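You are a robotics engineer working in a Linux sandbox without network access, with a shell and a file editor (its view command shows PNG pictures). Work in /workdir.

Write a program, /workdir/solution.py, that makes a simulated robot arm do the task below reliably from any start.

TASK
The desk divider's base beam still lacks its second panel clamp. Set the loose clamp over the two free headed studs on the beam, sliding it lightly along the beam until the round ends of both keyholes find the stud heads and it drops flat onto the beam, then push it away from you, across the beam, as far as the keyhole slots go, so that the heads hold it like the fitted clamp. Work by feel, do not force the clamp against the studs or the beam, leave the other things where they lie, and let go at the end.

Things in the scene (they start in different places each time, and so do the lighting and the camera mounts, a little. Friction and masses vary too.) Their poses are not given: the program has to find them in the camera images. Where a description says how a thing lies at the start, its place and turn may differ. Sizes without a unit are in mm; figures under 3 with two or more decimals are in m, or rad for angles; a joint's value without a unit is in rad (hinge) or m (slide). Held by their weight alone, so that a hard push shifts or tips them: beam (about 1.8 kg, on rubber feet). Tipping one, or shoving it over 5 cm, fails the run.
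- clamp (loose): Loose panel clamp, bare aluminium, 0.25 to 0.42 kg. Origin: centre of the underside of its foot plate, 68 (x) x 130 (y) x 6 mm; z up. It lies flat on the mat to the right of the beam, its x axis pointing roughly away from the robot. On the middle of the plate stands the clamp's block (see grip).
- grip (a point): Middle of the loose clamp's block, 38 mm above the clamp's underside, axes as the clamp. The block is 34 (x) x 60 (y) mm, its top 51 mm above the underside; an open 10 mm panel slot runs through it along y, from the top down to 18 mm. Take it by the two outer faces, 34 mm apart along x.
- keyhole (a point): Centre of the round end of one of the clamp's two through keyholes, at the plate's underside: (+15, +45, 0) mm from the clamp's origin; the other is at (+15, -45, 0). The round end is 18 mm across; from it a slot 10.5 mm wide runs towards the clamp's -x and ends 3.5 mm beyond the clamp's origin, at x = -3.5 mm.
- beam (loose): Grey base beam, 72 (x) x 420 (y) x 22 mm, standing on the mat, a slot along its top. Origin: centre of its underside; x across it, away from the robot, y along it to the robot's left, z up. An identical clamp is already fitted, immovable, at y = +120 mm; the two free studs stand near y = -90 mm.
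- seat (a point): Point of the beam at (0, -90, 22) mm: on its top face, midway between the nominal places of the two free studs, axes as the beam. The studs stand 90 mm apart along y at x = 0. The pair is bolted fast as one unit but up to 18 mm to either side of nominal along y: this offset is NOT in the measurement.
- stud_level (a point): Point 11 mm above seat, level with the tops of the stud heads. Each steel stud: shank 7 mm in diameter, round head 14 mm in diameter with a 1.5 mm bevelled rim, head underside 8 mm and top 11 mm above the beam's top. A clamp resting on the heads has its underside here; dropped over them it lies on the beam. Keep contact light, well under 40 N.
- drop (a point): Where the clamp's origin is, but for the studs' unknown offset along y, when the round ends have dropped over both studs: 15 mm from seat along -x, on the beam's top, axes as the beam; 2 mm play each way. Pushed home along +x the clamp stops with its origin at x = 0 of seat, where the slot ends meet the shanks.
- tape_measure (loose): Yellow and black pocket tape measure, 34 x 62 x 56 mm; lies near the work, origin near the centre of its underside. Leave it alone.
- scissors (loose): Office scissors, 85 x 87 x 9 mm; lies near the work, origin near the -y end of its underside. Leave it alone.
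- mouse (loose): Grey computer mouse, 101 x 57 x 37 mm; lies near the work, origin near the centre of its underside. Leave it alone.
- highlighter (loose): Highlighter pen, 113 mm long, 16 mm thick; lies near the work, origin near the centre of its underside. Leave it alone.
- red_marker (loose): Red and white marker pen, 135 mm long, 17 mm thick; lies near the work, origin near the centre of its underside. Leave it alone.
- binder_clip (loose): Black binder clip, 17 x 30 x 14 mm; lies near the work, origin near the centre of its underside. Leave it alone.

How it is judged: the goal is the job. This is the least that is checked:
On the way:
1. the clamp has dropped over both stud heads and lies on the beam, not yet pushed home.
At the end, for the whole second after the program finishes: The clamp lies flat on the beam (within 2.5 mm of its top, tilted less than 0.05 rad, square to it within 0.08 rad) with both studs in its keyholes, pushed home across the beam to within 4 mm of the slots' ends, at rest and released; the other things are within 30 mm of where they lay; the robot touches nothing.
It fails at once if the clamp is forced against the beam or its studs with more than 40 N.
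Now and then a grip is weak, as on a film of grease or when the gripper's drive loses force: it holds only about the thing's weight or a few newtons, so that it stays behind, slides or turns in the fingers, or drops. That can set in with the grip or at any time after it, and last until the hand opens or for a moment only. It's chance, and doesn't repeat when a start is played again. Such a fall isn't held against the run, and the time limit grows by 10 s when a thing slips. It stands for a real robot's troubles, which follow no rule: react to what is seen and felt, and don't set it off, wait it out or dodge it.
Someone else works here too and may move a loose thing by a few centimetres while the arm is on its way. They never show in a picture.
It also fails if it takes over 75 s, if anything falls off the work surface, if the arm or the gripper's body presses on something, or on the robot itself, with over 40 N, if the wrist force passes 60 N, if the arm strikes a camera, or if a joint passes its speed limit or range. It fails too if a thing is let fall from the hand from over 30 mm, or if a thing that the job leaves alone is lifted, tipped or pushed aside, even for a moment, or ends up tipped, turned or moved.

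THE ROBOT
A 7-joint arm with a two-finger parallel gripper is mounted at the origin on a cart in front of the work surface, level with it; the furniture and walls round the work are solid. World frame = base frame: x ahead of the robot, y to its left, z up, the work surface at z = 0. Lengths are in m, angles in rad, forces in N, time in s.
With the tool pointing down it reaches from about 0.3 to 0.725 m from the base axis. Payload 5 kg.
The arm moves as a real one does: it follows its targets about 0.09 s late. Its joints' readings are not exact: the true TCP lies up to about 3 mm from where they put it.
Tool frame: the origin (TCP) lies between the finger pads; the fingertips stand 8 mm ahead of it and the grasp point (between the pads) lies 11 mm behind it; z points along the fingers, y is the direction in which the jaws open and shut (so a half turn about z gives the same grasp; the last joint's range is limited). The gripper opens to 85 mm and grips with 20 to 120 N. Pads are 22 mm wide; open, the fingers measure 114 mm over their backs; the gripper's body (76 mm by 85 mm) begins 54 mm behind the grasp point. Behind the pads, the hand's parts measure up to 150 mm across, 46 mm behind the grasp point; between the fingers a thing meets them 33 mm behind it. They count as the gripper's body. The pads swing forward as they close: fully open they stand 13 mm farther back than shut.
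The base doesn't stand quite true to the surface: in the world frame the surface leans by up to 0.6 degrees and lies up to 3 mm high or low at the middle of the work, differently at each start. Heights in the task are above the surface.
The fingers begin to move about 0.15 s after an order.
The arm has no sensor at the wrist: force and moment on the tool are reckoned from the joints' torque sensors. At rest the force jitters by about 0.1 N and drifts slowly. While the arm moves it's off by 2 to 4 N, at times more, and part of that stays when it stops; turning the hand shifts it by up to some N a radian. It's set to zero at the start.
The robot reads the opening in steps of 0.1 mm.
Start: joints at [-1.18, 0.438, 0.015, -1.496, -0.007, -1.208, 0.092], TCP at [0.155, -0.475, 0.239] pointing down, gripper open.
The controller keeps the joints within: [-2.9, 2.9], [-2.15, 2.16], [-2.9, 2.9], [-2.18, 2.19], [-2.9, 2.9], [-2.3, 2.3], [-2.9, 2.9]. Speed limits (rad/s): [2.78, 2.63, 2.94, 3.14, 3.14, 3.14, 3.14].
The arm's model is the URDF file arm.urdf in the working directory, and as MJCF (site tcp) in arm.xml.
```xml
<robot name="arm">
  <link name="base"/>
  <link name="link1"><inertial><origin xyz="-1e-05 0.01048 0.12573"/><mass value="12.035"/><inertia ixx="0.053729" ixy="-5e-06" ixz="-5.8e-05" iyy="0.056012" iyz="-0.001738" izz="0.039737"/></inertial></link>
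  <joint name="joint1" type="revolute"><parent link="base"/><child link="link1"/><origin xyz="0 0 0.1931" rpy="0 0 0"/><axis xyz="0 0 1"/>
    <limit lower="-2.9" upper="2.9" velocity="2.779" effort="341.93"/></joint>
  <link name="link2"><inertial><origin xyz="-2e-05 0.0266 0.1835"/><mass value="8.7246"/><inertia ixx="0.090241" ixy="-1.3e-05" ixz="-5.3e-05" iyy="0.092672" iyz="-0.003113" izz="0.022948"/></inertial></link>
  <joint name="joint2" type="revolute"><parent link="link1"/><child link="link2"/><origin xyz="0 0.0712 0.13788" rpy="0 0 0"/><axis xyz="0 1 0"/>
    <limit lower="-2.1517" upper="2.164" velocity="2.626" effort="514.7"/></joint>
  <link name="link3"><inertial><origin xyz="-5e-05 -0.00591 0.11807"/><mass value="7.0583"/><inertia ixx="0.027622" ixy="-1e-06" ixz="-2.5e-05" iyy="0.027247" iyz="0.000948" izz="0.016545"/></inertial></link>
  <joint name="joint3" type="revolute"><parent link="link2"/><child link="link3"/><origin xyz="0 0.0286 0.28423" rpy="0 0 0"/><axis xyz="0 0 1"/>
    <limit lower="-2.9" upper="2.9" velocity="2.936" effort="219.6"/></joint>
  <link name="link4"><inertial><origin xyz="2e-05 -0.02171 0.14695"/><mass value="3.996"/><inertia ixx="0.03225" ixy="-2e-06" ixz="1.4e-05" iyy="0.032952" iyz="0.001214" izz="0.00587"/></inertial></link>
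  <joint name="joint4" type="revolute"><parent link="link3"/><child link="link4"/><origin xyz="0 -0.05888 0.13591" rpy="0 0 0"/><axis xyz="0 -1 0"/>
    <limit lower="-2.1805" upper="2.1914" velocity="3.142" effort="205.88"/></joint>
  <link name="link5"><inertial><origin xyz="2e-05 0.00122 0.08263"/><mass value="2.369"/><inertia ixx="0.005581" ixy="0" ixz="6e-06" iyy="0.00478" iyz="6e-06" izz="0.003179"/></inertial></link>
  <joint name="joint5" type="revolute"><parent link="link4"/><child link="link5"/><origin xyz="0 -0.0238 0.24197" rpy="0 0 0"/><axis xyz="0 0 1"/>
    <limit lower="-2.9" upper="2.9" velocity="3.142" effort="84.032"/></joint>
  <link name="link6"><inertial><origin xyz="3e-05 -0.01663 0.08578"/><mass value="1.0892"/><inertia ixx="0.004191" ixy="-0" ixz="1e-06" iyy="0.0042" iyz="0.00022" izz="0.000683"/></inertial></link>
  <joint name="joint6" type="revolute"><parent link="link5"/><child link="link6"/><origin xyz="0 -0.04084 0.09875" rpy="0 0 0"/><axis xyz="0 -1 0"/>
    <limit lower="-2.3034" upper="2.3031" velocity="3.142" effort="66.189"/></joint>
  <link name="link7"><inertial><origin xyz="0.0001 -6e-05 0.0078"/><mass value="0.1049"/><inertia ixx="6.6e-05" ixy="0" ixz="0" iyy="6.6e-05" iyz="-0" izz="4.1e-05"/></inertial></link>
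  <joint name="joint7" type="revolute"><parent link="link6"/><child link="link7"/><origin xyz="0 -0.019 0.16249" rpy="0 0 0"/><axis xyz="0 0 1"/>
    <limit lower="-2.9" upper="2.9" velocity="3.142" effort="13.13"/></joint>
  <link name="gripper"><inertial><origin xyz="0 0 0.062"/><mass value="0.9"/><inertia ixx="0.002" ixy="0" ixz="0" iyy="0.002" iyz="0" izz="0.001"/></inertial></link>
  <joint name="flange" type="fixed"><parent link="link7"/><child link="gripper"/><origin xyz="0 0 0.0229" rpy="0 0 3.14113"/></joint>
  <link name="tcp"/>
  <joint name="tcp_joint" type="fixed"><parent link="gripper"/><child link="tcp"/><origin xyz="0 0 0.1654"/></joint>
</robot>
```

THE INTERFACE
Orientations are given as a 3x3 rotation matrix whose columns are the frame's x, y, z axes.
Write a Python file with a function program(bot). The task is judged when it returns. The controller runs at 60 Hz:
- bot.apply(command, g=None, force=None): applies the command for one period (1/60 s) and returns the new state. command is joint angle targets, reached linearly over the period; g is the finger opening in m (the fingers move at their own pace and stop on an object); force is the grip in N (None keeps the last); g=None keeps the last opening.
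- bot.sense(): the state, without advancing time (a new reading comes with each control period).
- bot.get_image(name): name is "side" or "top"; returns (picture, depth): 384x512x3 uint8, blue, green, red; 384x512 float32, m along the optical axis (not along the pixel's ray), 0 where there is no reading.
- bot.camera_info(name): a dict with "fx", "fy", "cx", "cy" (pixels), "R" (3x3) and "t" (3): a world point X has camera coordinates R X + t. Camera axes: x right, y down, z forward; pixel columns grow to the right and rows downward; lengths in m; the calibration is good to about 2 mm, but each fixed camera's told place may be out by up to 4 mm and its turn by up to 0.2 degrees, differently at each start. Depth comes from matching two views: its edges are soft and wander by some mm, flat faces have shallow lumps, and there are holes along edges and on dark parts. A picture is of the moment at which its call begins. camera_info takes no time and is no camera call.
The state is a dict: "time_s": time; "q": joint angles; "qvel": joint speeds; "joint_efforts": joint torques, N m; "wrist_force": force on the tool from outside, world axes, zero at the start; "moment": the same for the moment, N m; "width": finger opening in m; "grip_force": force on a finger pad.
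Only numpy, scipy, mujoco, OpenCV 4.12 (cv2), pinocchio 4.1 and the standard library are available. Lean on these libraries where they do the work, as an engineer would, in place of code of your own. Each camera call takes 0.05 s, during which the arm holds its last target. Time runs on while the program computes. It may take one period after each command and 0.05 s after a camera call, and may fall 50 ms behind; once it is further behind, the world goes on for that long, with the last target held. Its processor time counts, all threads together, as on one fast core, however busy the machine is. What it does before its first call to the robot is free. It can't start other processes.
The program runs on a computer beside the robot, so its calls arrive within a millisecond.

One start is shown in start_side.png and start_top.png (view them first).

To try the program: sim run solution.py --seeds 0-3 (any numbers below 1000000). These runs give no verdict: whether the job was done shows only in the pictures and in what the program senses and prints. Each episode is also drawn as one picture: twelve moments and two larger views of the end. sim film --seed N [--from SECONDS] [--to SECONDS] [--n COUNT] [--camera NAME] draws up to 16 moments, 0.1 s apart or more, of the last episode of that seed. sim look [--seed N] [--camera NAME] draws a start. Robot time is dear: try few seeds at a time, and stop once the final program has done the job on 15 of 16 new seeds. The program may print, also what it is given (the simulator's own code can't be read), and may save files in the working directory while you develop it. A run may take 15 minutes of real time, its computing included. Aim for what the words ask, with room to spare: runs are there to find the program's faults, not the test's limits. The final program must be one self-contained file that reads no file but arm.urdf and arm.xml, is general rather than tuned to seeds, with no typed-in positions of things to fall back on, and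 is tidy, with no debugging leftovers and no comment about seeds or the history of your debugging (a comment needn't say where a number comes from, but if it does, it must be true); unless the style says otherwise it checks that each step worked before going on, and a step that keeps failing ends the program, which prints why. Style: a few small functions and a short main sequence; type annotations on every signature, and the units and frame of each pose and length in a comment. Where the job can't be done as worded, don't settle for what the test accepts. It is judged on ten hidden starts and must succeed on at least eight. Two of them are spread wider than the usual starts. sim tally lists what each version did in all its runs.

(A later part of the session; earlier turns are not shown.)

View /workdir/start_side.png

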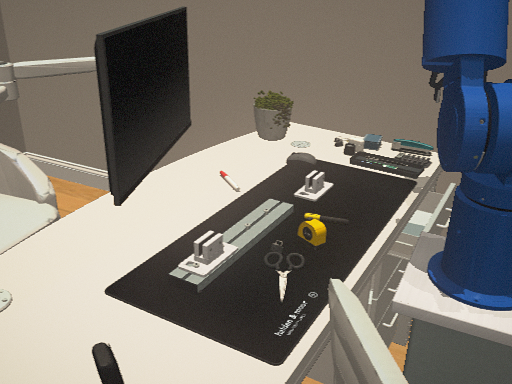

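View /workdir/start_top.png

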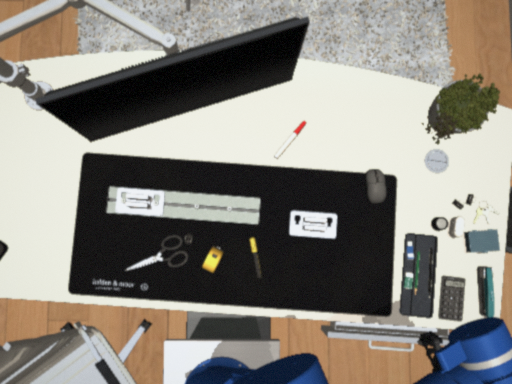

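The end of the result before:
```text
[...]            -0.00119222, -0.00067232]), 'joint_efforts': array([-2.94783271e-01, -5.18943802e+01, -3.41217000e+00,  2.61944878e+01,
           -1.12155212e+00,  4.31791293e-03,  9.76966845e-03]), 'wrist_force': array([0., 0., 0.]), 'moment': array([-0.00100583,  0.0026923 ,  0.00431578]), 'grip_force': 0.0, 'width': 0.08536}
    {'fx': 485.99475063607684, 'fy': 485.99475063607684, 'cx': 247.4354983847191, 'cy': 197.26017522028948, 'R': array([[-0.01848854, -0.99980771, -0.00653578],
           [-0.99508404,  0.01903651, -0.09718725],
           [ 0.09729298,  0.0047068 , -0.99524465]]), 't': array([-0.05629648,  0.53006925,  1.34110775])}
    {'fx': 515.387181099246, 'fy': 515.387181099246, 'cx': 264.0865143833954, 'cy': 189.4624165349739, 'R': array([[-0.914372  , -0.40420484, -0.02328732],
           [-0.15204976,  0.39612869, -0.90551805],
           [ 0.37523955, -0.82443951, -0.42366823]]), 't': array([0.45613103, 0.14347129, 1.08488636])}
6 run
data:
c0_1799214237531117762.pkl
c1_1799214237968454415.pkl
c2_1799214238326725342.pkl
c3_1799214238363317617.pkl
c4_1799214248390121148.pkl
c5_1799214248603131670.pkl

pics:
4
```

```bash
cd /workdir; cat > v.py <<'E'
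import numpy as np, pickle, glob, cv2
def cloud(D,c):
    v,u=np.mgrid[:384,:512]
    P=np.stack([(u-c['cx'])/c['fx']*D,(v-c['cy'])/c['fy']*D,D],-1)
    return (P-c['t'])@c['R']
rows=[];full=[]
for f in sorted(glob.glob('data/c*')):
    d=pickle.load(open(f,'rb'))
    im,D=d['top'][0]; Z=cloud(D,d['top_i'])[...,2]
    z=cv2.applyColorMap(np.clip((Z+.01)/.09*255,0,255).astype('u1'),cv2.COLORMAP_TURBO); z[D==0]=0
    rows.append(np.hstack([cv2.resize(a[150:280,70:390],None,fx=3,fy=3,interpolation=cv2.INTER_NEAREST) for a in (im,z)]))
    full.append(np.hstack([im,d['side'][0][0]]))
    Ds=np.array([x[1] for x in d['top']]); ok=(Ds>0).all(0); print(np.median(Ds.std(0)[ok]), np.array([x[0] for x in d['top']]).std(0).mean())
cv2.imwrite('a.png',np.vstack(rows[:3]));cv2.imwrite('b.png',np.vstack(rows[3:]))
cv2.imwrite('c.png',np.vstack([np.hstack(full[i:i+2]) for i in (0,2,4)]))
E
python3 v.py
```

View /workdir/a.png

View /workdir/c.png

```text
0.0029322482 1.2828043626164747
0.003035145 1.3986537195963524
0.003022112 1.238391661090632
0.0030102613 1.2419403619194749
0.0029975667 1.3412391514268815
0.003104411 1.3637135186404774
```

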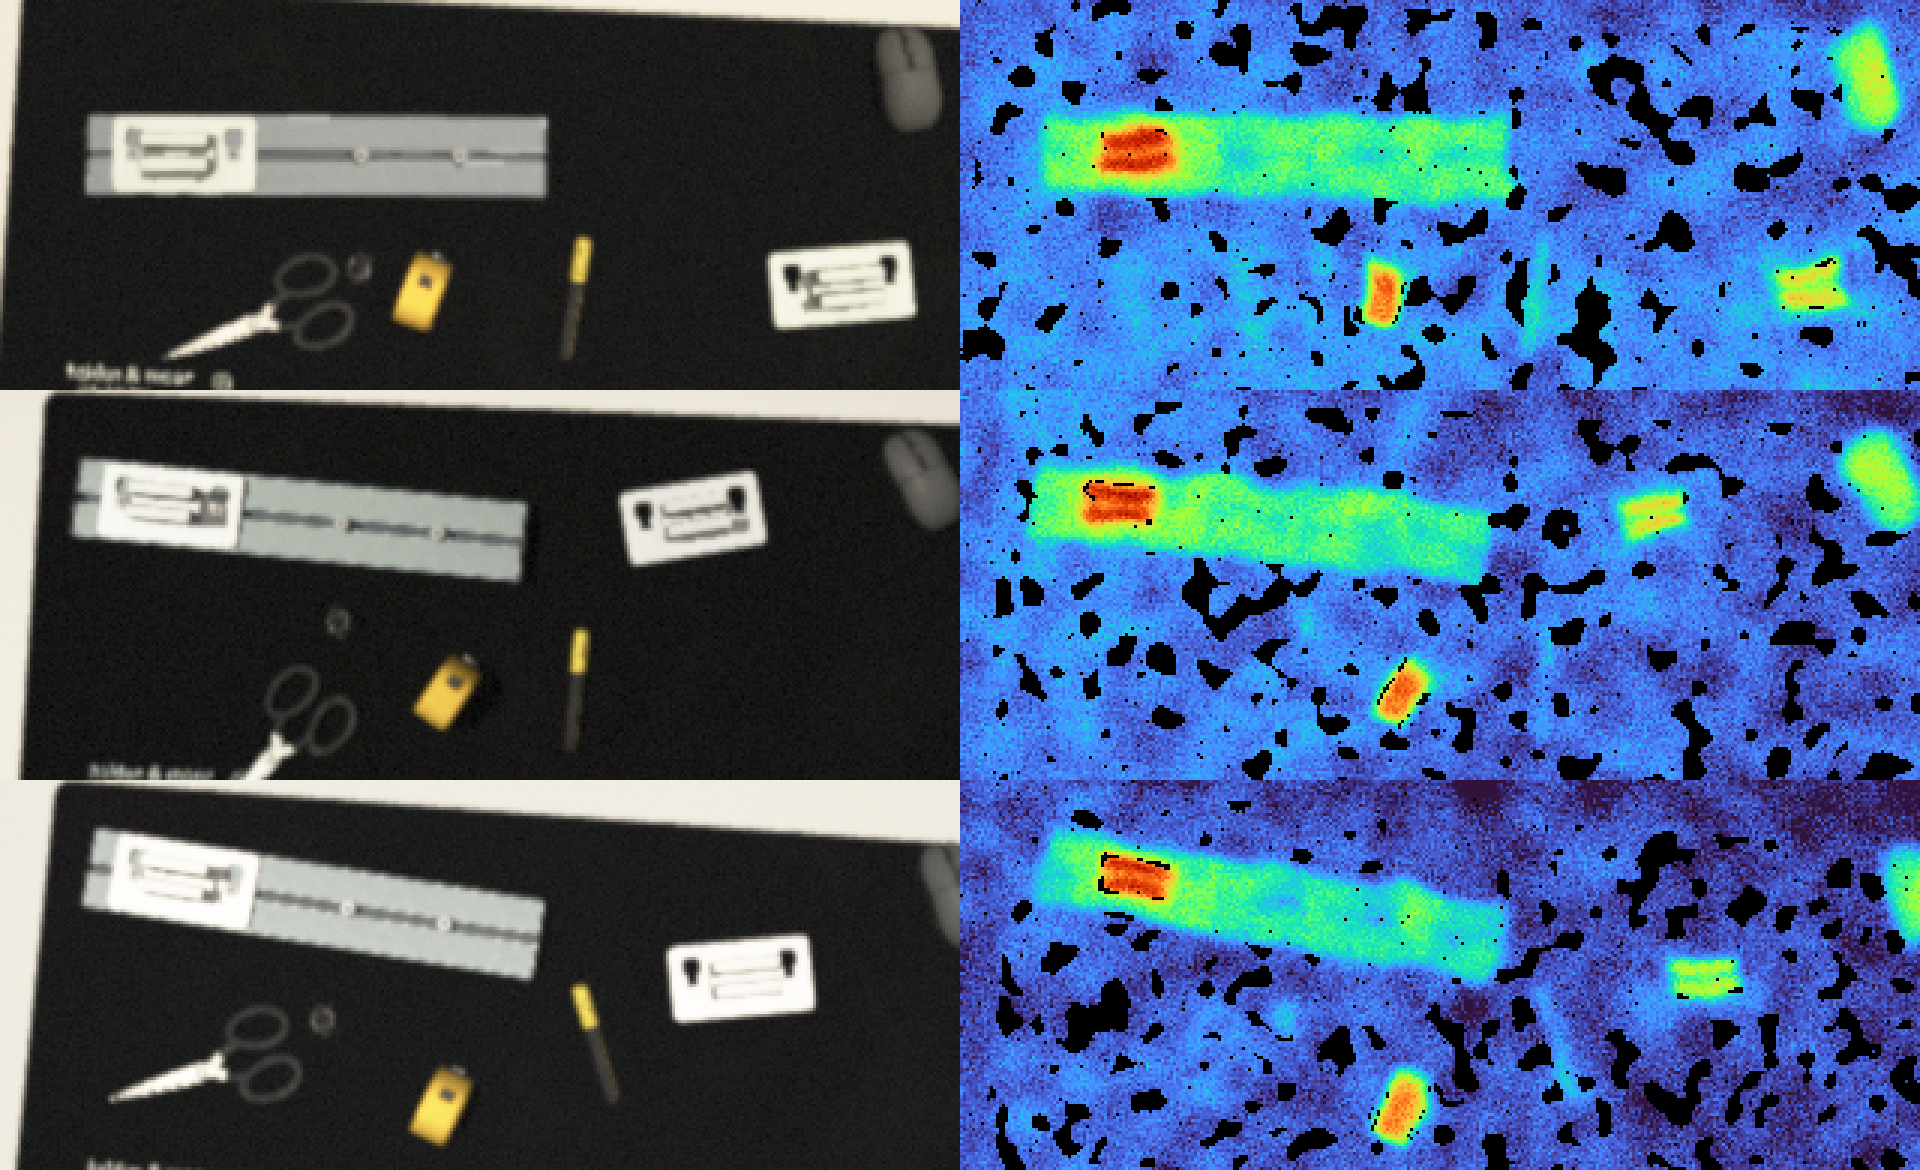

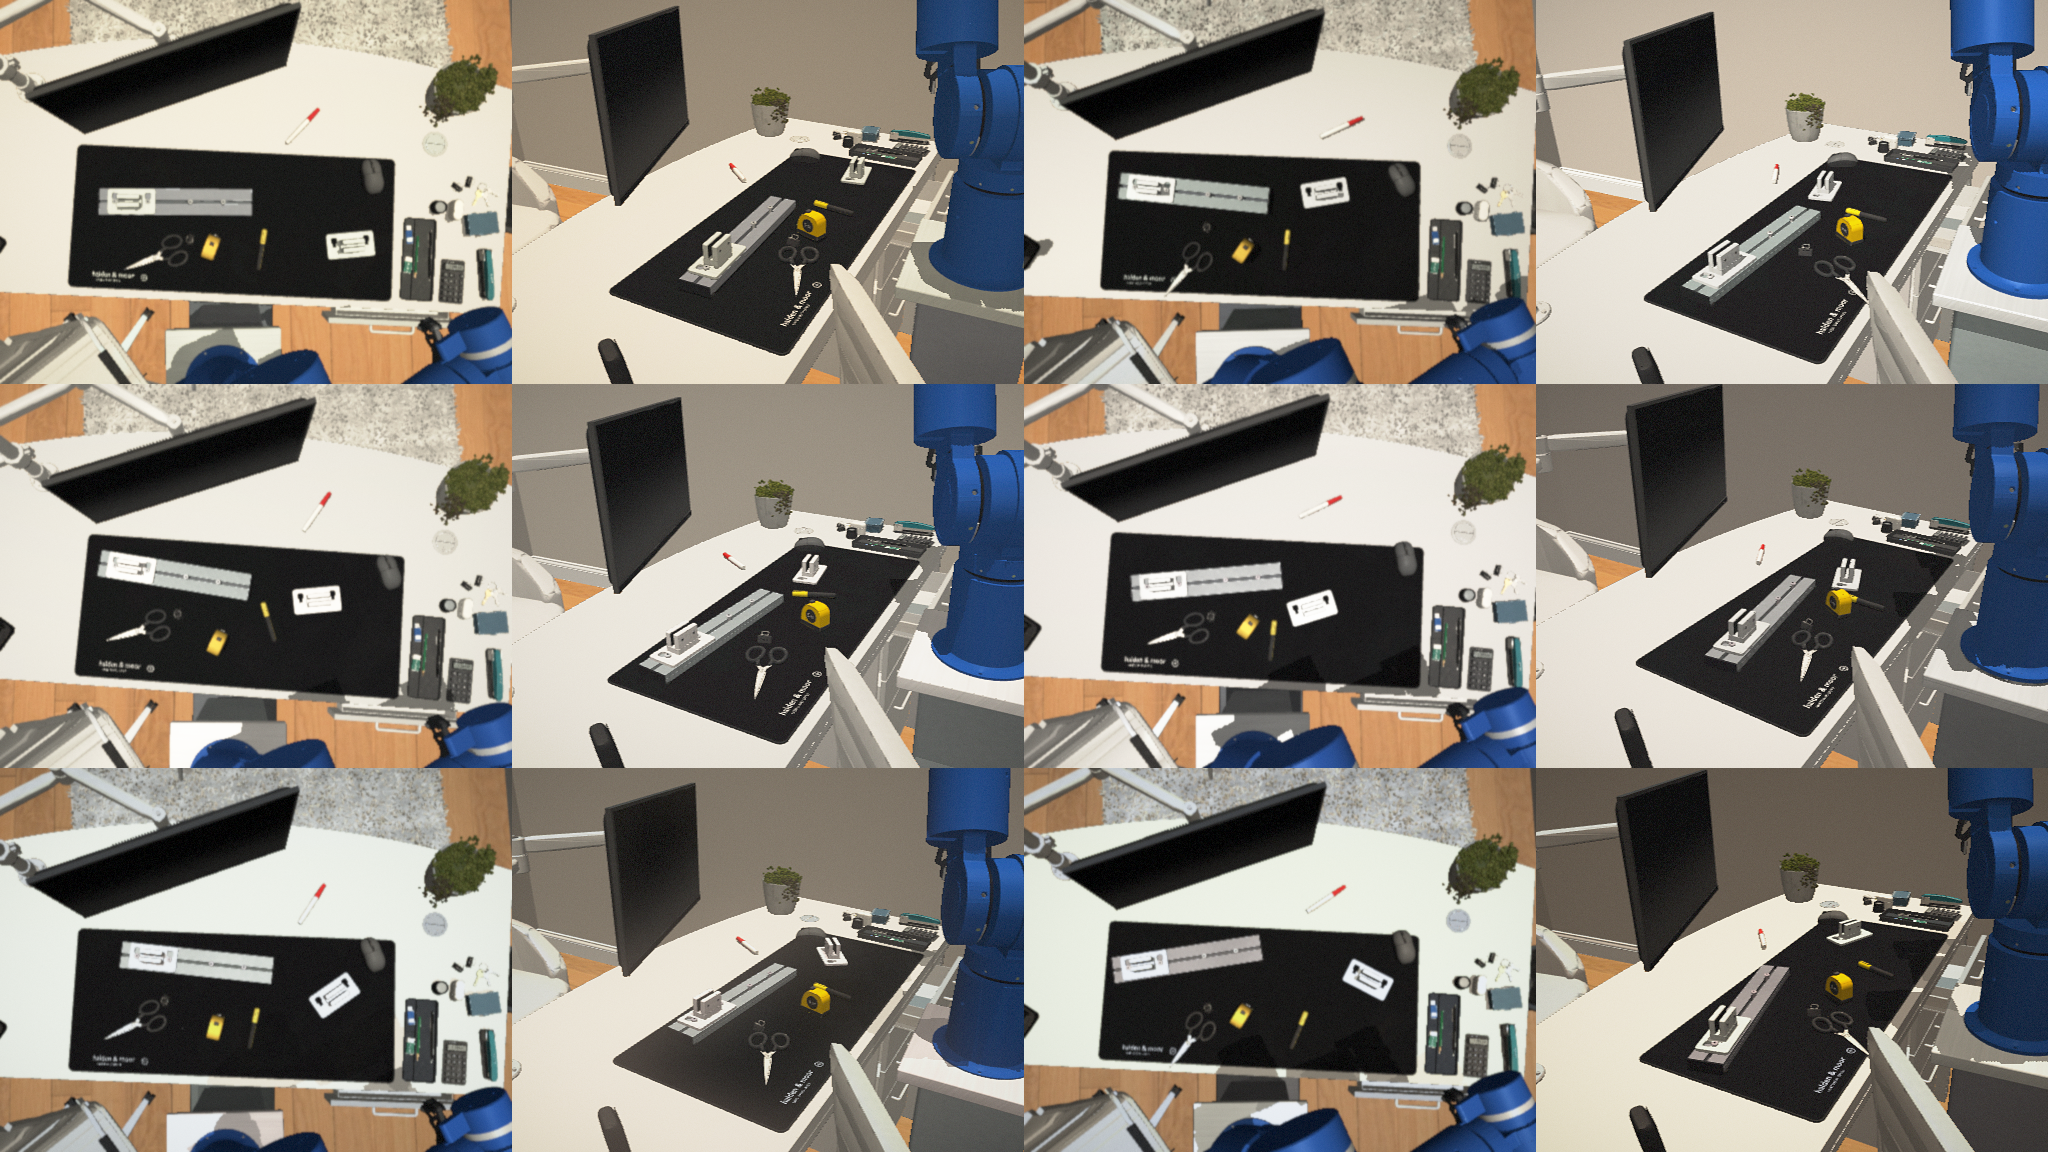

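```bash
cd /workdir; cat > v2.py <<'E'
import numpy as np, pickle, glob, cv2, mujoco
from v import cloud
m=mujoco.MjModel.from_xml_path('arm.xml'); dd=mujoco.MjData(m); dd.qpos[:]=[-1.18, 0.438, 0.015, -1.496, -0.007, -1.208, 0.092]; mujoco.mj_forward(m,dd); print(dd.site_xpos, dd.site_xmat.reshape(3,3))
rows=[]
for f in sorted(glob.glob('data/c*')):
    d=pickle.load(open(f,'rb')); c=d['top_i']; print(-c['R'].T@c['t'], -d['side_i']['R'].T@d['side_i']['t'])
    im=np.mean([x[0] for x in d['top']],0).astype('u1')
    Ds=np.array([x[1] for x in d['top']]); 
    Z0=cloud(Ds[0],c)[...,2];Z1=cloud(Ds[1],c)[...,2]
    w=(slice(100,140),slice(330,400)); print([np.round(np.median(z[w])*1e3,1) for z in(Z0,Z1)], np.corrcoef(cv2.medianBlur(Z0.astype('f4'),5)[w].ravel(),cv2.medianBlur(Z1.astype('f4'),5)[w].ravel())[0,1])
    X,Y=np.meshgrid(np.arange(.68,.38,-.0006),np.arange(.42,-.46,-.0006),indexing='ij')
    P=np.stack([X,Y,X*0+.022],-1)@c['R'].T+c['t']
    rows.append(cv2.remap(im,(P[...,0]/P[...,2]*c['fx']+c['cx']).astype('f4'),(P[...,1]/P[...,2]*c['fy']+c['cy']).astype('f4'),cv2.INTER_CUBIC))
cv2.imwrite('a.png',np.vstack(rows[3:]))
E
python3 v2.py
```

View /workdir/a.png

```text
0.0029322482 1.2828043626164747
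0.003035145 1.3986537195963524
0.003022112 1.238391661090632
0.0030102613 1.2419403619194749
0.0029975667 1.3412391514268815
0.003104411 1.3637135186404774
[[ 0.15510168 -0.4753703   0.2391228 ]] [[ 3.10129929e-01 -9.50694132e-01 -3.07948908e-04]
 [-9.50694121e-01 -3.10130009e-01  2.55439199e-04]
 [-3.38348745e-04  2.13545876e-04 -9.99999920e-01]]
[ 0.43137506 -0.05907551  1.36053219] [0.02467166 1.03741018 0.61024701]
[np.float64(-2.3), np.float64(-2.0)] 0.5575292355070904
[ 0.40219217 -0.07600526  1.38562005] [0.02309257 1.02659828 0.60765201]
[np.float64(-2.6), np.float64(-2.5)] 0.6193432780825088
[ 0.418099   -0.05597499  1.36549988] [0.00220464 1.02859515 0.59271559]
[np.float64(-6.7), np.float64(-6.1)] 0.5659824282199548
[ 0.40641414 -0.07091238  1.37831166] [-0.00414517  1.02572884  0.59343427]
[np.float64(-5.9), np.float64(-4.7)] 0.5602956633022146
[ 0.42987431 -0.05892609  1.36086949] [0.01232682 1.04011221 0.61137894]
[np.float64(-4.2), np.float64(-4.4)] 0.7426111801438549
[ 0.39594225 -0.07268865  1.38587835] [0.03179595 1.02196046 0.60016979]
[np.float64(-17.1), np.float64(-16.8)] 0.5647015580257003
```

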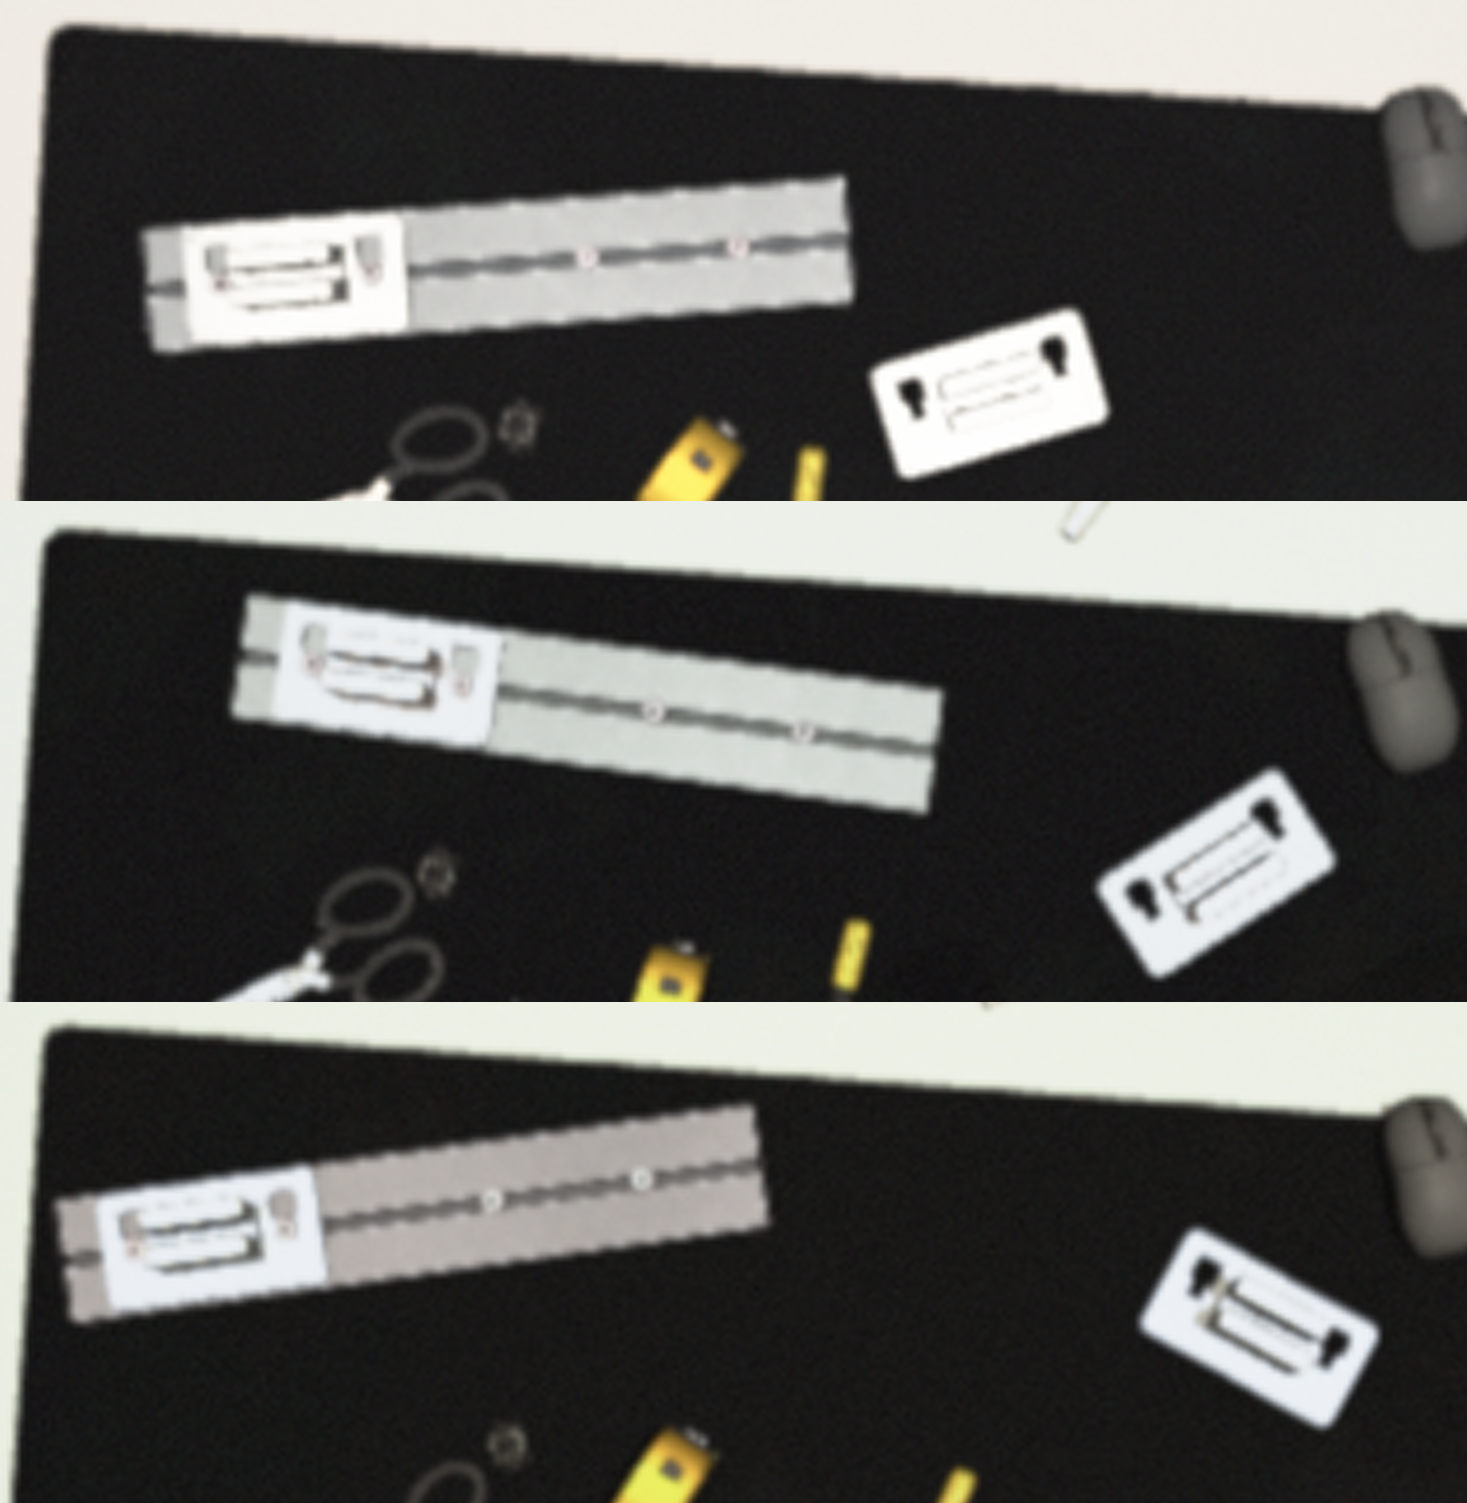

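```bash
cd /workdir; cat > core.py <<'E'
from __future__ import annotations
from dataclasses import dataclass
from typing import Any, Callable
import cv2, mujoco, numpy as np
from scipy.ndimage import gaussian_filter1d, map_coordinates
from scipy.optimize import least_squares
from scipy.spatial.transform import Rotation
Array=np.ndarray
DT=1/60
PLATE=(0.068,0.130); BLOCK=(0.034,0.060); BEAM=(0.072,0.420)
CELL=0.004; GRID_MIN=np.array([0.22,-0.64]); GRID_SHAPE=(150,300)

def shifted(pose,x=0.,y=0.,z=0.):
    c,s=np.cos(pose[3]),np.sin(pose[3])
    return pose+[c*x-s*y,s*x+c*y,z,0]
def local(pose,points):
    c,s=np.cos(pose[3]),np.sin(pose[3])
    return (points[...,:2]-pose[:2])@np.array([[c,-s],[s,c]])

class View:
    def __init__(self,shots,cam):
        self.cam=cam
        self.white=np.mean([p.min(axis=2) for p,_ in shots],axis=0)/255
        depths=np.array([d for _,d in shots])
        depth=depths.sum(0)/np.maximum((depths>0).sum(0),1)
        v,u=np.indices(depth.shape)
        rays=np.stack([(u-cam['cx'])/cam['fx'],(v-cam['cy'])/cam['fy'],np.ones_like(depth)],-1)
        self.points=(rays*depth[...,None]-cam['t'])@cam['R']
        self.cells=np.rint((self.points[...,:2]-GRID_MIN)/CELL).astype(int)
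        self.valid=(depth>0)&((self.cells>=0)&(self.cells<GRID_SHAPE)).all(-1)
        desk=self.points[self.valid][::7]
        plane=np.array([0,0,np.median(desk[np.abs(desk[:,2])<0.04,2])])
        basis=np.c_[desk[:,:2],np.ones(len(desk))]
        for band in (0.015,0.008,0.006):
            near=np.abs(desk[:,2]-basis@plane)<band
            plane=np.linalg.lstsq(basis[near],desk[near,2],rcond=None)[0]
        self.plane=plane
        self.height=np.where(depth>0,self.points[...,2]-self.points[...,:2]@plane[:2]-plane[2],0)
    def grid(self,image):
        keep=self.valid&(self.height<0.11)
        index=np.ravel_multi_index(self.cells[keep].T,GRID_SHAPE)
        total,count=(cv2.GaussianBlur(np.bincount(index,w,np.prod(GRID_SHAPE)).reshape(GRID_SHAPE),(5,5),0.6) for w in (image[keep],np.ones(len(index))))
        return (total/np.maximum(count,1e-6)).astype(np.float32)
    def sample(self,image,xy,z):
        p=np.concatenate([xy,np.full_like(xy[...,:1],z)],-1)@self.cam['R'].T+self.cam['t']
        rows=self.cam['fy']*p[...,1]/p[...,2]+self.cam['cy']; cols=self.cam['fx']*p[...,0]/p[...,2]+self.cam['cx']
        return map_coordinates(image,[rows,cols],order=1)

def rect_mean(grid,yaw,size,margin=0.):
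    n=int((np.hypot(*size)/2+2*margin)/CELL)+1
    xy=np.moveaxis(np.mgrid[-n:n+1,-n:n+1],0,-1)*CELL
    outside=(np.abs(local(np.array([0,0,0,yaw]),xy))-np.array(size)/2).max(-1)
    k=((outside>0)&(outside<margin) if margin else outside<=0).astype(np.float32)
    return cv2.filter2D(grid,-1,k/k.sum(),borderType=cv2.BORDER_CONSTANT)
def best_pose(score,yaws):
    s=np.array([score(y) for y in yaws]); k,i,j=np.unravel_index(s.argmax(),s.shape)
    return np.array([*(GRID_MIN+CELL*np.array([i,j])),0,yaws[k]]),s.max()

def fit_outline(view,pose,size,top,reaches=(0.012,0.006,0.004),from_y=-1.):
    hx,hy=np.array(size)/2
    xs,ys=np.arange(-hx+0.006,hx-0.005,0.002),np.arange(-hy+0.006,hy-0.005,0.003)
    rows=np.array([(s*hx,y,s,0) for s in(-1,1) for y in ys]+[(x,s*hy,0,s) for s in(-1,1) for x in xs])
    rows=rows[rows[:,1]>from_y]
    at,normal=rows[:,:2],rows[:,2:]
    jac=np.c_[normal,at[:,0]*normal[:,1]-at[:,1]*normal[:,0],np.ones(len(at))]
    for reach in reaches:
        steps=np.arange(-reach-0.003,reach+0.0031,0.0005)
        xy=placed(pose,at[:,None]+steps[:,None]*normal[:,None])
        fall=-gaussian_filter1d(view.sample(view.white,xy,pose[2]+top),3,order=1,mode='nearest')[:,6:-6]
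        offset=steps[6:-6][fall.argmax(1)]
        seen=(fall.max(1)>0.004)&(np.abs(offset)<reach-0.0002)&(view.sample(view.height,xy,pose[2]+top).max(1)<pose[2]+0.08)
        if seen.sum()<12: return pose,0.
        fit=least_squares(lambda d:np.r_[jac[seen]@d-offset[seen],d[3],0.1*d[:2]],np.zeros(4),loss='cauchy',f_scale=reach/5,x_scale=[1,1,10,1],gtol=1e-14)
        pose=shifted(pose,*fit.x[:2])+[0,0,0,fit.x[2]]
    return pose,(np.abs(fit.fun[:-3])<0.0015).sum()/len(at)
def placed(pose,xy):
    c,s=np.cos(pose[3]),np.sin(pose[3])
    return pose[:2]+xy@np.array([[c,s],[-s,c]])

def find_beam(view):
    raised=np.clip(view.grid(view.height)/0.022,0,1)
    pose,sc=best_pose(lambda yaw:rect_mean(raised,yaw,BEAM)-rect_mean(raised,yaw,BEAM,0.016),np.arange(-0.8,0.81,0.04))
    p,q=fit_outline(view,pose,BEAM,0.022)
    return p,q,sc,pose
def find_seat(view,beam):
    ys=np.arange(-0.115,-0.065,0.00025)
    patch=np.array([(x,y+s*0.045) for x in(-0.002,0,0.002) for y in np.arange(-0.006,0.0061,0.001) for s in(-1,1)])
    line=view.sample(view.white,placed(beam,patch+ys[:,None,None]*[0,1]),0.033).mean(1)
    w=np.maximum(line-(line.max()+line.min())/2,0)
    return ys@w/w.sum(),np.ptp(line),ys[line.argmax()]
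def find_clamp(view,beam):
    h,w=view.grid(view.height),view.grid(view.white)
    xy=GRID_MIN+CELL*np.moveaxis(np.indices(GRID_SHAPE),0,-1)
    free=np.linalg.norm(xy-shifted(beam,y=0.12)[:2],axis=-1)>0.06
    def score(yaw):
        step=rect_mean(h,yaw,BLOCK)-rect_mean(h,yaw,BLOCK,0.016)
        return free*(np.minimum(step/0.03,1.2)+2*rect_mean(w,yaw,PLATE)-rect_mean(w,yaw,PLATE,0.012))
    pose,sc=best_pose(score,np.arange(-1.5,1.58,0.08))
    ends=np.array([(x,s*y) for x in np.arange(-0.026,0.027,0.004) for y in np.arange(0.044,0.06,0.004) for s in (-1,1)])
    z=np.median(view.sample(view.height,placed(pose,ends),0.02))-0.006
    p,q=fit_outline(view,pose,PLATE,0.004)
    return p,q,sc,pose,z

class Arm:
    def __init__(self,bot):
        self.bot=bot; self.model=mujoco.MjModel.from_xml_path('arm.xml'); self.data=mujoco.MjData(self.model)
        self.state=bot.sense(); self.q=np.array(self.state['q']); self.target=self.pose(self.q); self.log=[]
    def pose(self,q):
        self.data.qpos[:]=q; mujoco.mj_kinematics(self.model,self.data)
        R=self.data.site_xmat[0].reshape(3,3)
        return np.r_[self.data.site_xpos[0],np.arctan2(-R[1,1],-R[0,1])]
    def step(self,target,g=None,force=None):
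        c,s=np.cos(target[3]),np.sin(target[3])
        want=np.array([[s,-c,0],[-c,-s,0],[0,0,-1]])
        J=np.zeros((6,7))
        for _ in range(3):
            err=np.r_[target[:3]-self.pose(self.q)[:3],Rotation.from_matrix(want@self.data.site_xmat[0].reshape(3,3).T).as_rotvec()]
            mujoco.mj_comPos(self.model,self.data); mujoco.mj_jacSite(self.model,self.data,J[:3],J[3:],0)
            J[:,2]=0
            self.q=self.q+np.linalg.solve(J.T@J+1e-6*np.eye(7),J.T@err)
        self.target=np.array(target); self.state=self.bot.apply(self.q,g,force)
        s=self.state; self.log.append(np.r_[s['time_s'],target,self.pose(s['q']),s['wrist_force'],s['moment'],s['width'],s['grip_force']])
    def move(self,goal,speed=0.25,g=None,linear=False):
        start=self.target; d=goal-start
        T=max(np.linalg.norm(d[:3])/speed,abs(d[3])/0.9,0.35)
        for t in np.linspace(0,1,int(T/DT)+1)[1:]:
            self.step(start+d*(t if linear else t**3*(10-15*t+6*t*t)),g)
    def wait(self,T,g=None,force=None):
        for _ in range(int(T/DT)): self.step(self.target,g,force)
E
cat > t1.py <<'E'
from core import *
import pickle,glob,time
np.set_printoptions(precision=4,suppress=True)
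for f in sorted(glob.glob('data/c*')):
    d=pickle.load(open(f,'rb')); t=time.process_time()
    v=View(d['top'][:3],d['top_i']); t1=time.process_time(); b=find_beam(v); t2=time.process_time();print(b); print(' ',find_seat(v,b[0])); print(' ',find_clamp(v,b[0]),v.plane, t1-t,t2-t1,time.process_time()-t2)
E
python3 t1.py
```

```text
(array([ 0.5002,  0.129 ,  0.    , -0.0249]), np.float64(0.9821428571428571), np.float32(0.682845), array([ 0.5  ,  0.128,  0.   , -0.04 ]))
  (np.float64(-0.08851246001541684), np.float64(0.1889120709958403), np.float64(-0.08774999999999998))
  (array([ 0.276,  0.52 ,  0.   , -1.5  ]), 0.0, np.float32(2.2827446), array([ 0.276,  0.52 ,  0.   , -1.5  ]), np.float64(-0.4228511645710224)) [-0.0162  0.0007  0.011 ] 0.05350509399999992 0.307166676 0.426568276
(array([ 0.5419,  0.157 ,  0.    , -0.1328]), np.float64(0.9761904761904762), np.float32(0.6467589), array([ 0.54 ,  0.152,  0.   , -0.12 ]))
  (np.float64(-0.08411309399309809), np.float64(0.27949762675835627), np.float64(-0.08549999999999998))
  (array([0.256, 0.492, 0.   , 0.02 ]), 0.0, np.float32(2.3249748), array([0.256, 0.492, 0.   , 0.02 ]), np.float64(-0.296609416060639)) [-0.002   0.0078  0.0024] 0.04056692499999981 0.30552369800000023 0.43269795199999983
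(array([ 0.5568,  0.1538,  0.    , -0.1587]), np.float64(0.9940476190476191), np.float32(0.6605228), array([ 0.556,  0.148,  0.   , -0.16 ]))
  (np.float64(-0.07743949741337772), np.float64(0.29553618888786887), np.float64(-0.07799999999999997))
  (array([ 0.4897, -0.2444,  0.    ,  0.0947]), np.float64(1.0), np.float32(2.267134), array([ 0.492, -0.244,  0.   ,  0.1  ]), np.float64(-0.00129183304440811)) [-0.0066  0.0048  0.0007] 0.036338229000000055 0.3051564940000002 0.4400658759999998
(array([0.5211, 0.1213, 0.    , 0.0709]), np.float64(0.9940476190476191), np.float32(0.6434971), array([0.52 , 0.124, 0.   , 0.08 ]))
  (np.float64(-0.0996551622141752), np.float64(0.27547379904758995), np.float64(-0.09949999999999999))
  (array([ 0.4443, -0.1749,  0.    ,  0.288 ]), np.float64(1.0), np.float32(2.2369976), array([ 0.444, -0.176,  0.   ,  0.26 ]), np.float64(-0.0015554629513459088)) [ 0.0016 -0.0008 -0.0057] 0.039457570000000164 0.31582992500000007 0.4772706109999998
(array([ 0.5586,  0.0677,  0.    , -0.1383]), np.float64(0.9821428571428571), np.float32(0.65074813), array([ 0.56 ,  0.072,  0.   , -0.12 ]))
  (np.float64(-0.0856271270773074), np.float64(0.23278656970071226), np.float64(-0.08549999999999998))
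  (array([ 0.4569, -0.3128,  0.    ,  0.572 ]), np.float64(1.0), np.float32(2.1765618), array([ 0.456, -0.312,  0.   ,  0.58 ]), np.float64(-1.6631764528443616e-05)) [-0.0142 -0.0031  0.0059] 0.03579315600000044 0.311134461 0.4409072219999999
(array([0.5534, 0.1728, 0.    , 0.1363]), np.float64(0.9880952380952381), np.float32(0.6471072), array([0.556, 0.168, 0.   , 0.16 ]))
  (np.float64(-0.09488948324610502), np.float64(0.2795897763993118), np.float64(-0.09474999999999999))
  (array([ 0.26 ,  0.492,  0.   , -0.14 ]), 0.0, np.float32(2.3988254), array([ 0.26 ,  0.492,  0.   , -0.14 ]), np.float64(-0.01475505012945494)) [-0.008   0.0074 -0.0073] 0.03362149300000006 0.30405189399999966 0.4423839279999999
```

```bash
cd /workdir; python3 - <<'E'
s=open('core.py').read()
s=s.replace("keep=self.valid&(self.height<0.11)","keep=self.valid&(self.height<0.11)&(self.height>-0.015)")
s=s.replace("free=np.linalg.norm(xy-shifted(beam,y=0.12)[:2],axis=-1)>0.06","free=(local(beam,xy)[...,1]<0.03)&(np.abs(np.linalg.norm(xy,axis=-1)-0.52)<0.22)")
open('core.py','w').write(s)
E
python3 t1.py | grep -A0 '^  (array'
cat > e1.py <<'E'
import sys; sys.path.insert(0,'/workdir')
exec(open('/workdir/core.py').read())
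import pickle,time
def program(bot):
    arm=Arm(bot); shots={}
    def snap(k): shots[k]=dict(top=[bot.get_image('top') for _ in range(2)],side=[bot.get_image('side')],hand=arm.pose(arm.state['q']),q=arm.q)
    v=View([bot.get_image('top') for _ in range(3)],bot.camera_info('top'))
    beam=find_beam(v)[0]; ys=find_seat(v,beam)[0]; clamp=find_clamp(v,beam)[0]; print(beam,ys,clamp)
    snap('start')
    arm.move(shifted(clamp,z=0.13),0.25); arm.wait(.2); snap('hover')
    arm.move(shifted(clamp,z=0.026),0.08); arm.wait(.3);snap('around')
    arm.wait(1.2,g=0.0,force=60); snap('grip')
    arm.move(shifted(clamp,z=0.026+0.04),0.05); arm.wait(.5); snap('lift')
    arm.move(shifted(beam,-0.015,-0.29,0.066),0.1); arm.wait(.3); snap('end')
    arm.move(shifted(beam,-0.015,ys-0.010,0.068),0.1); arm.wait(.5); snap('over')
    f0=arm.state['wrist_force'].copy()
    while arm.state['wrist_force'][2]-f0[2]<8 and arm.target[2]>0.045: arm.step(arm.target-[0,0,0.005*DT,0])
    arm.wait(.6); snap('land')
    arm.move(shifted(arm.target,y=0.02),0.006,linear=True); arm.wait(.5)
    arm.move(shifted(arm.target,z=0.008),0.01,linear=True); arm.wait(.5)
    for a in ((0.01,0),(-0.01,0),(0,0.01),(0,-0.01)):
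        arm.move(shifted(arm.target,*a),0.01,linear=True); arm.wait(.4)
    pickle.dump(dict(shots=shots,log=np.array(arm.log),top_i=bot.camera_info('top'),side_i=bot.camera_info('side'),beam=beam,clamp=clamp,ys=ys),open(f'/workdir/data/e_{beam[0]:.3f}.pkl','wb'))
E
sim run e1.py --seeds 0-1; ls data pics; python3 -c "import matplotlib"
```

```text
  (array([ 0.3716, -0.3539,  0.    ,  0.0712]), np.float64(1.0), np.float32(1.9771876), array([ 0.372, -0.356,  0.   ,  0.1  ]), np.float64(-0.0019172675113743563)) [-0.0162  0.0007  0.011 ] 0.04385788899999998 0.316699705 0.458283164
--
  (array([ 0.5335, -0.215 ,  0.    ,  0.1389]), np.float64(1.0), np.float32(2.01612), array([ 0.536, -0.216,  0.   ,  0.18 ]), np.float64(-0.0010980653307581887)) [-0.002   0.0078  0.0024] 0.03683297699999999 0.3580707759999999 0.48538613500000016
--
  (array([ 0.4897, -0.2444,  0.    ,  0.0947]), np.float64(1.0), np.float32(2.267134), array([ 0.492, -0.244,  0.   ,  0.1  ]), np.float64(-0.00129183304440811)) [-0.0066  0.0048  0.0007] 0.034980457999999715 0.3690894280000001 0.5877924389999998
--
  (array([ 0.4443, -0.1749,  0.    ,  0.288 ]), np.float64(1.0), np.float32(2.2369976), array([ 0.444, -0.176,  0.   ,  0.26 ]), np.float64(-0.0015554629513459088)) [ 0.0016 -0.0008 -0.0057] 0.043332894999999816 0.39721662000000046 0.5761196769999994
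--
  (array([ 0.4569, -0.3128,  0.    ,  0.572 ]), np.float64(1.0), np.float32(2.1765618), array([ 0.456, -0.312,  0.   ,  0.58 ]), np.float64(-1.6631764528443616e-05)) [-0.0142 -0.0031  0.0059] 0.04185266400000032 0.3954744320000003 0.576388637
--
  (array([ 0.4855, -0.3389,  0.    , -0.5031]), np.float64(1.0), np.float32(2.1219199), array([ 0.488, -0.34 ,  0.   , -0.54 ]), np.float64(-0.00023489720592878745)) [-0.008   0.0074 -0.0073] 0.04240275300000018 0.39045094499999955 0.563923054
seed 0: ran (26.02 s, 0.62 s of it while the program computed)
  peaks (forces smoothed over 0.04 s; joint_speed as a share of its limit): {'wrist_N': 29.64, 'joint_speed': 0.37}
  printed:
    [ 0.55677129  0.15383395  0.         -0.15872048] -0.07743949741337772 [ 0.4897331  -0.24440586  0.          0.09472101]
seed 1: ran (27.19 s, 0.91 s of it while the program computed)
  peaks (forces smoothed over 0.04 s; joint_speed as a share of its limit): {'wrist_N': 24.99, 'joint_speed': 0.41}
  printed:
    [ 0.50022673  0.12895192  0.         -0.02493341] -0.08851246001541684 [ 0.37158446 -0.35388529  0.          0.07119389]
seed 0 drawn, picture: /workdir/pics/film_8_0.png
seed 1 drawn, picture: /workdir/pics/film_8_1.png
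2 run
data:
c0_1799214237531117762.pkl
c1_1799214237968454415.pkl
c2_1799214238326725342.pkl
c3_1799214238363317617.pkl
c4_1799214248390121148.pkl
c5_1799214248603131670.pkl
e_0.500.pkl
e_0.557.pkl

pics:
film_8_0.png
film_8_1.png
Traceback (most recent call last):
  File "<string>", line 1, in <module>
    import matplotlib
ModuleNotFoundError: No module named 'matplotlib'
```

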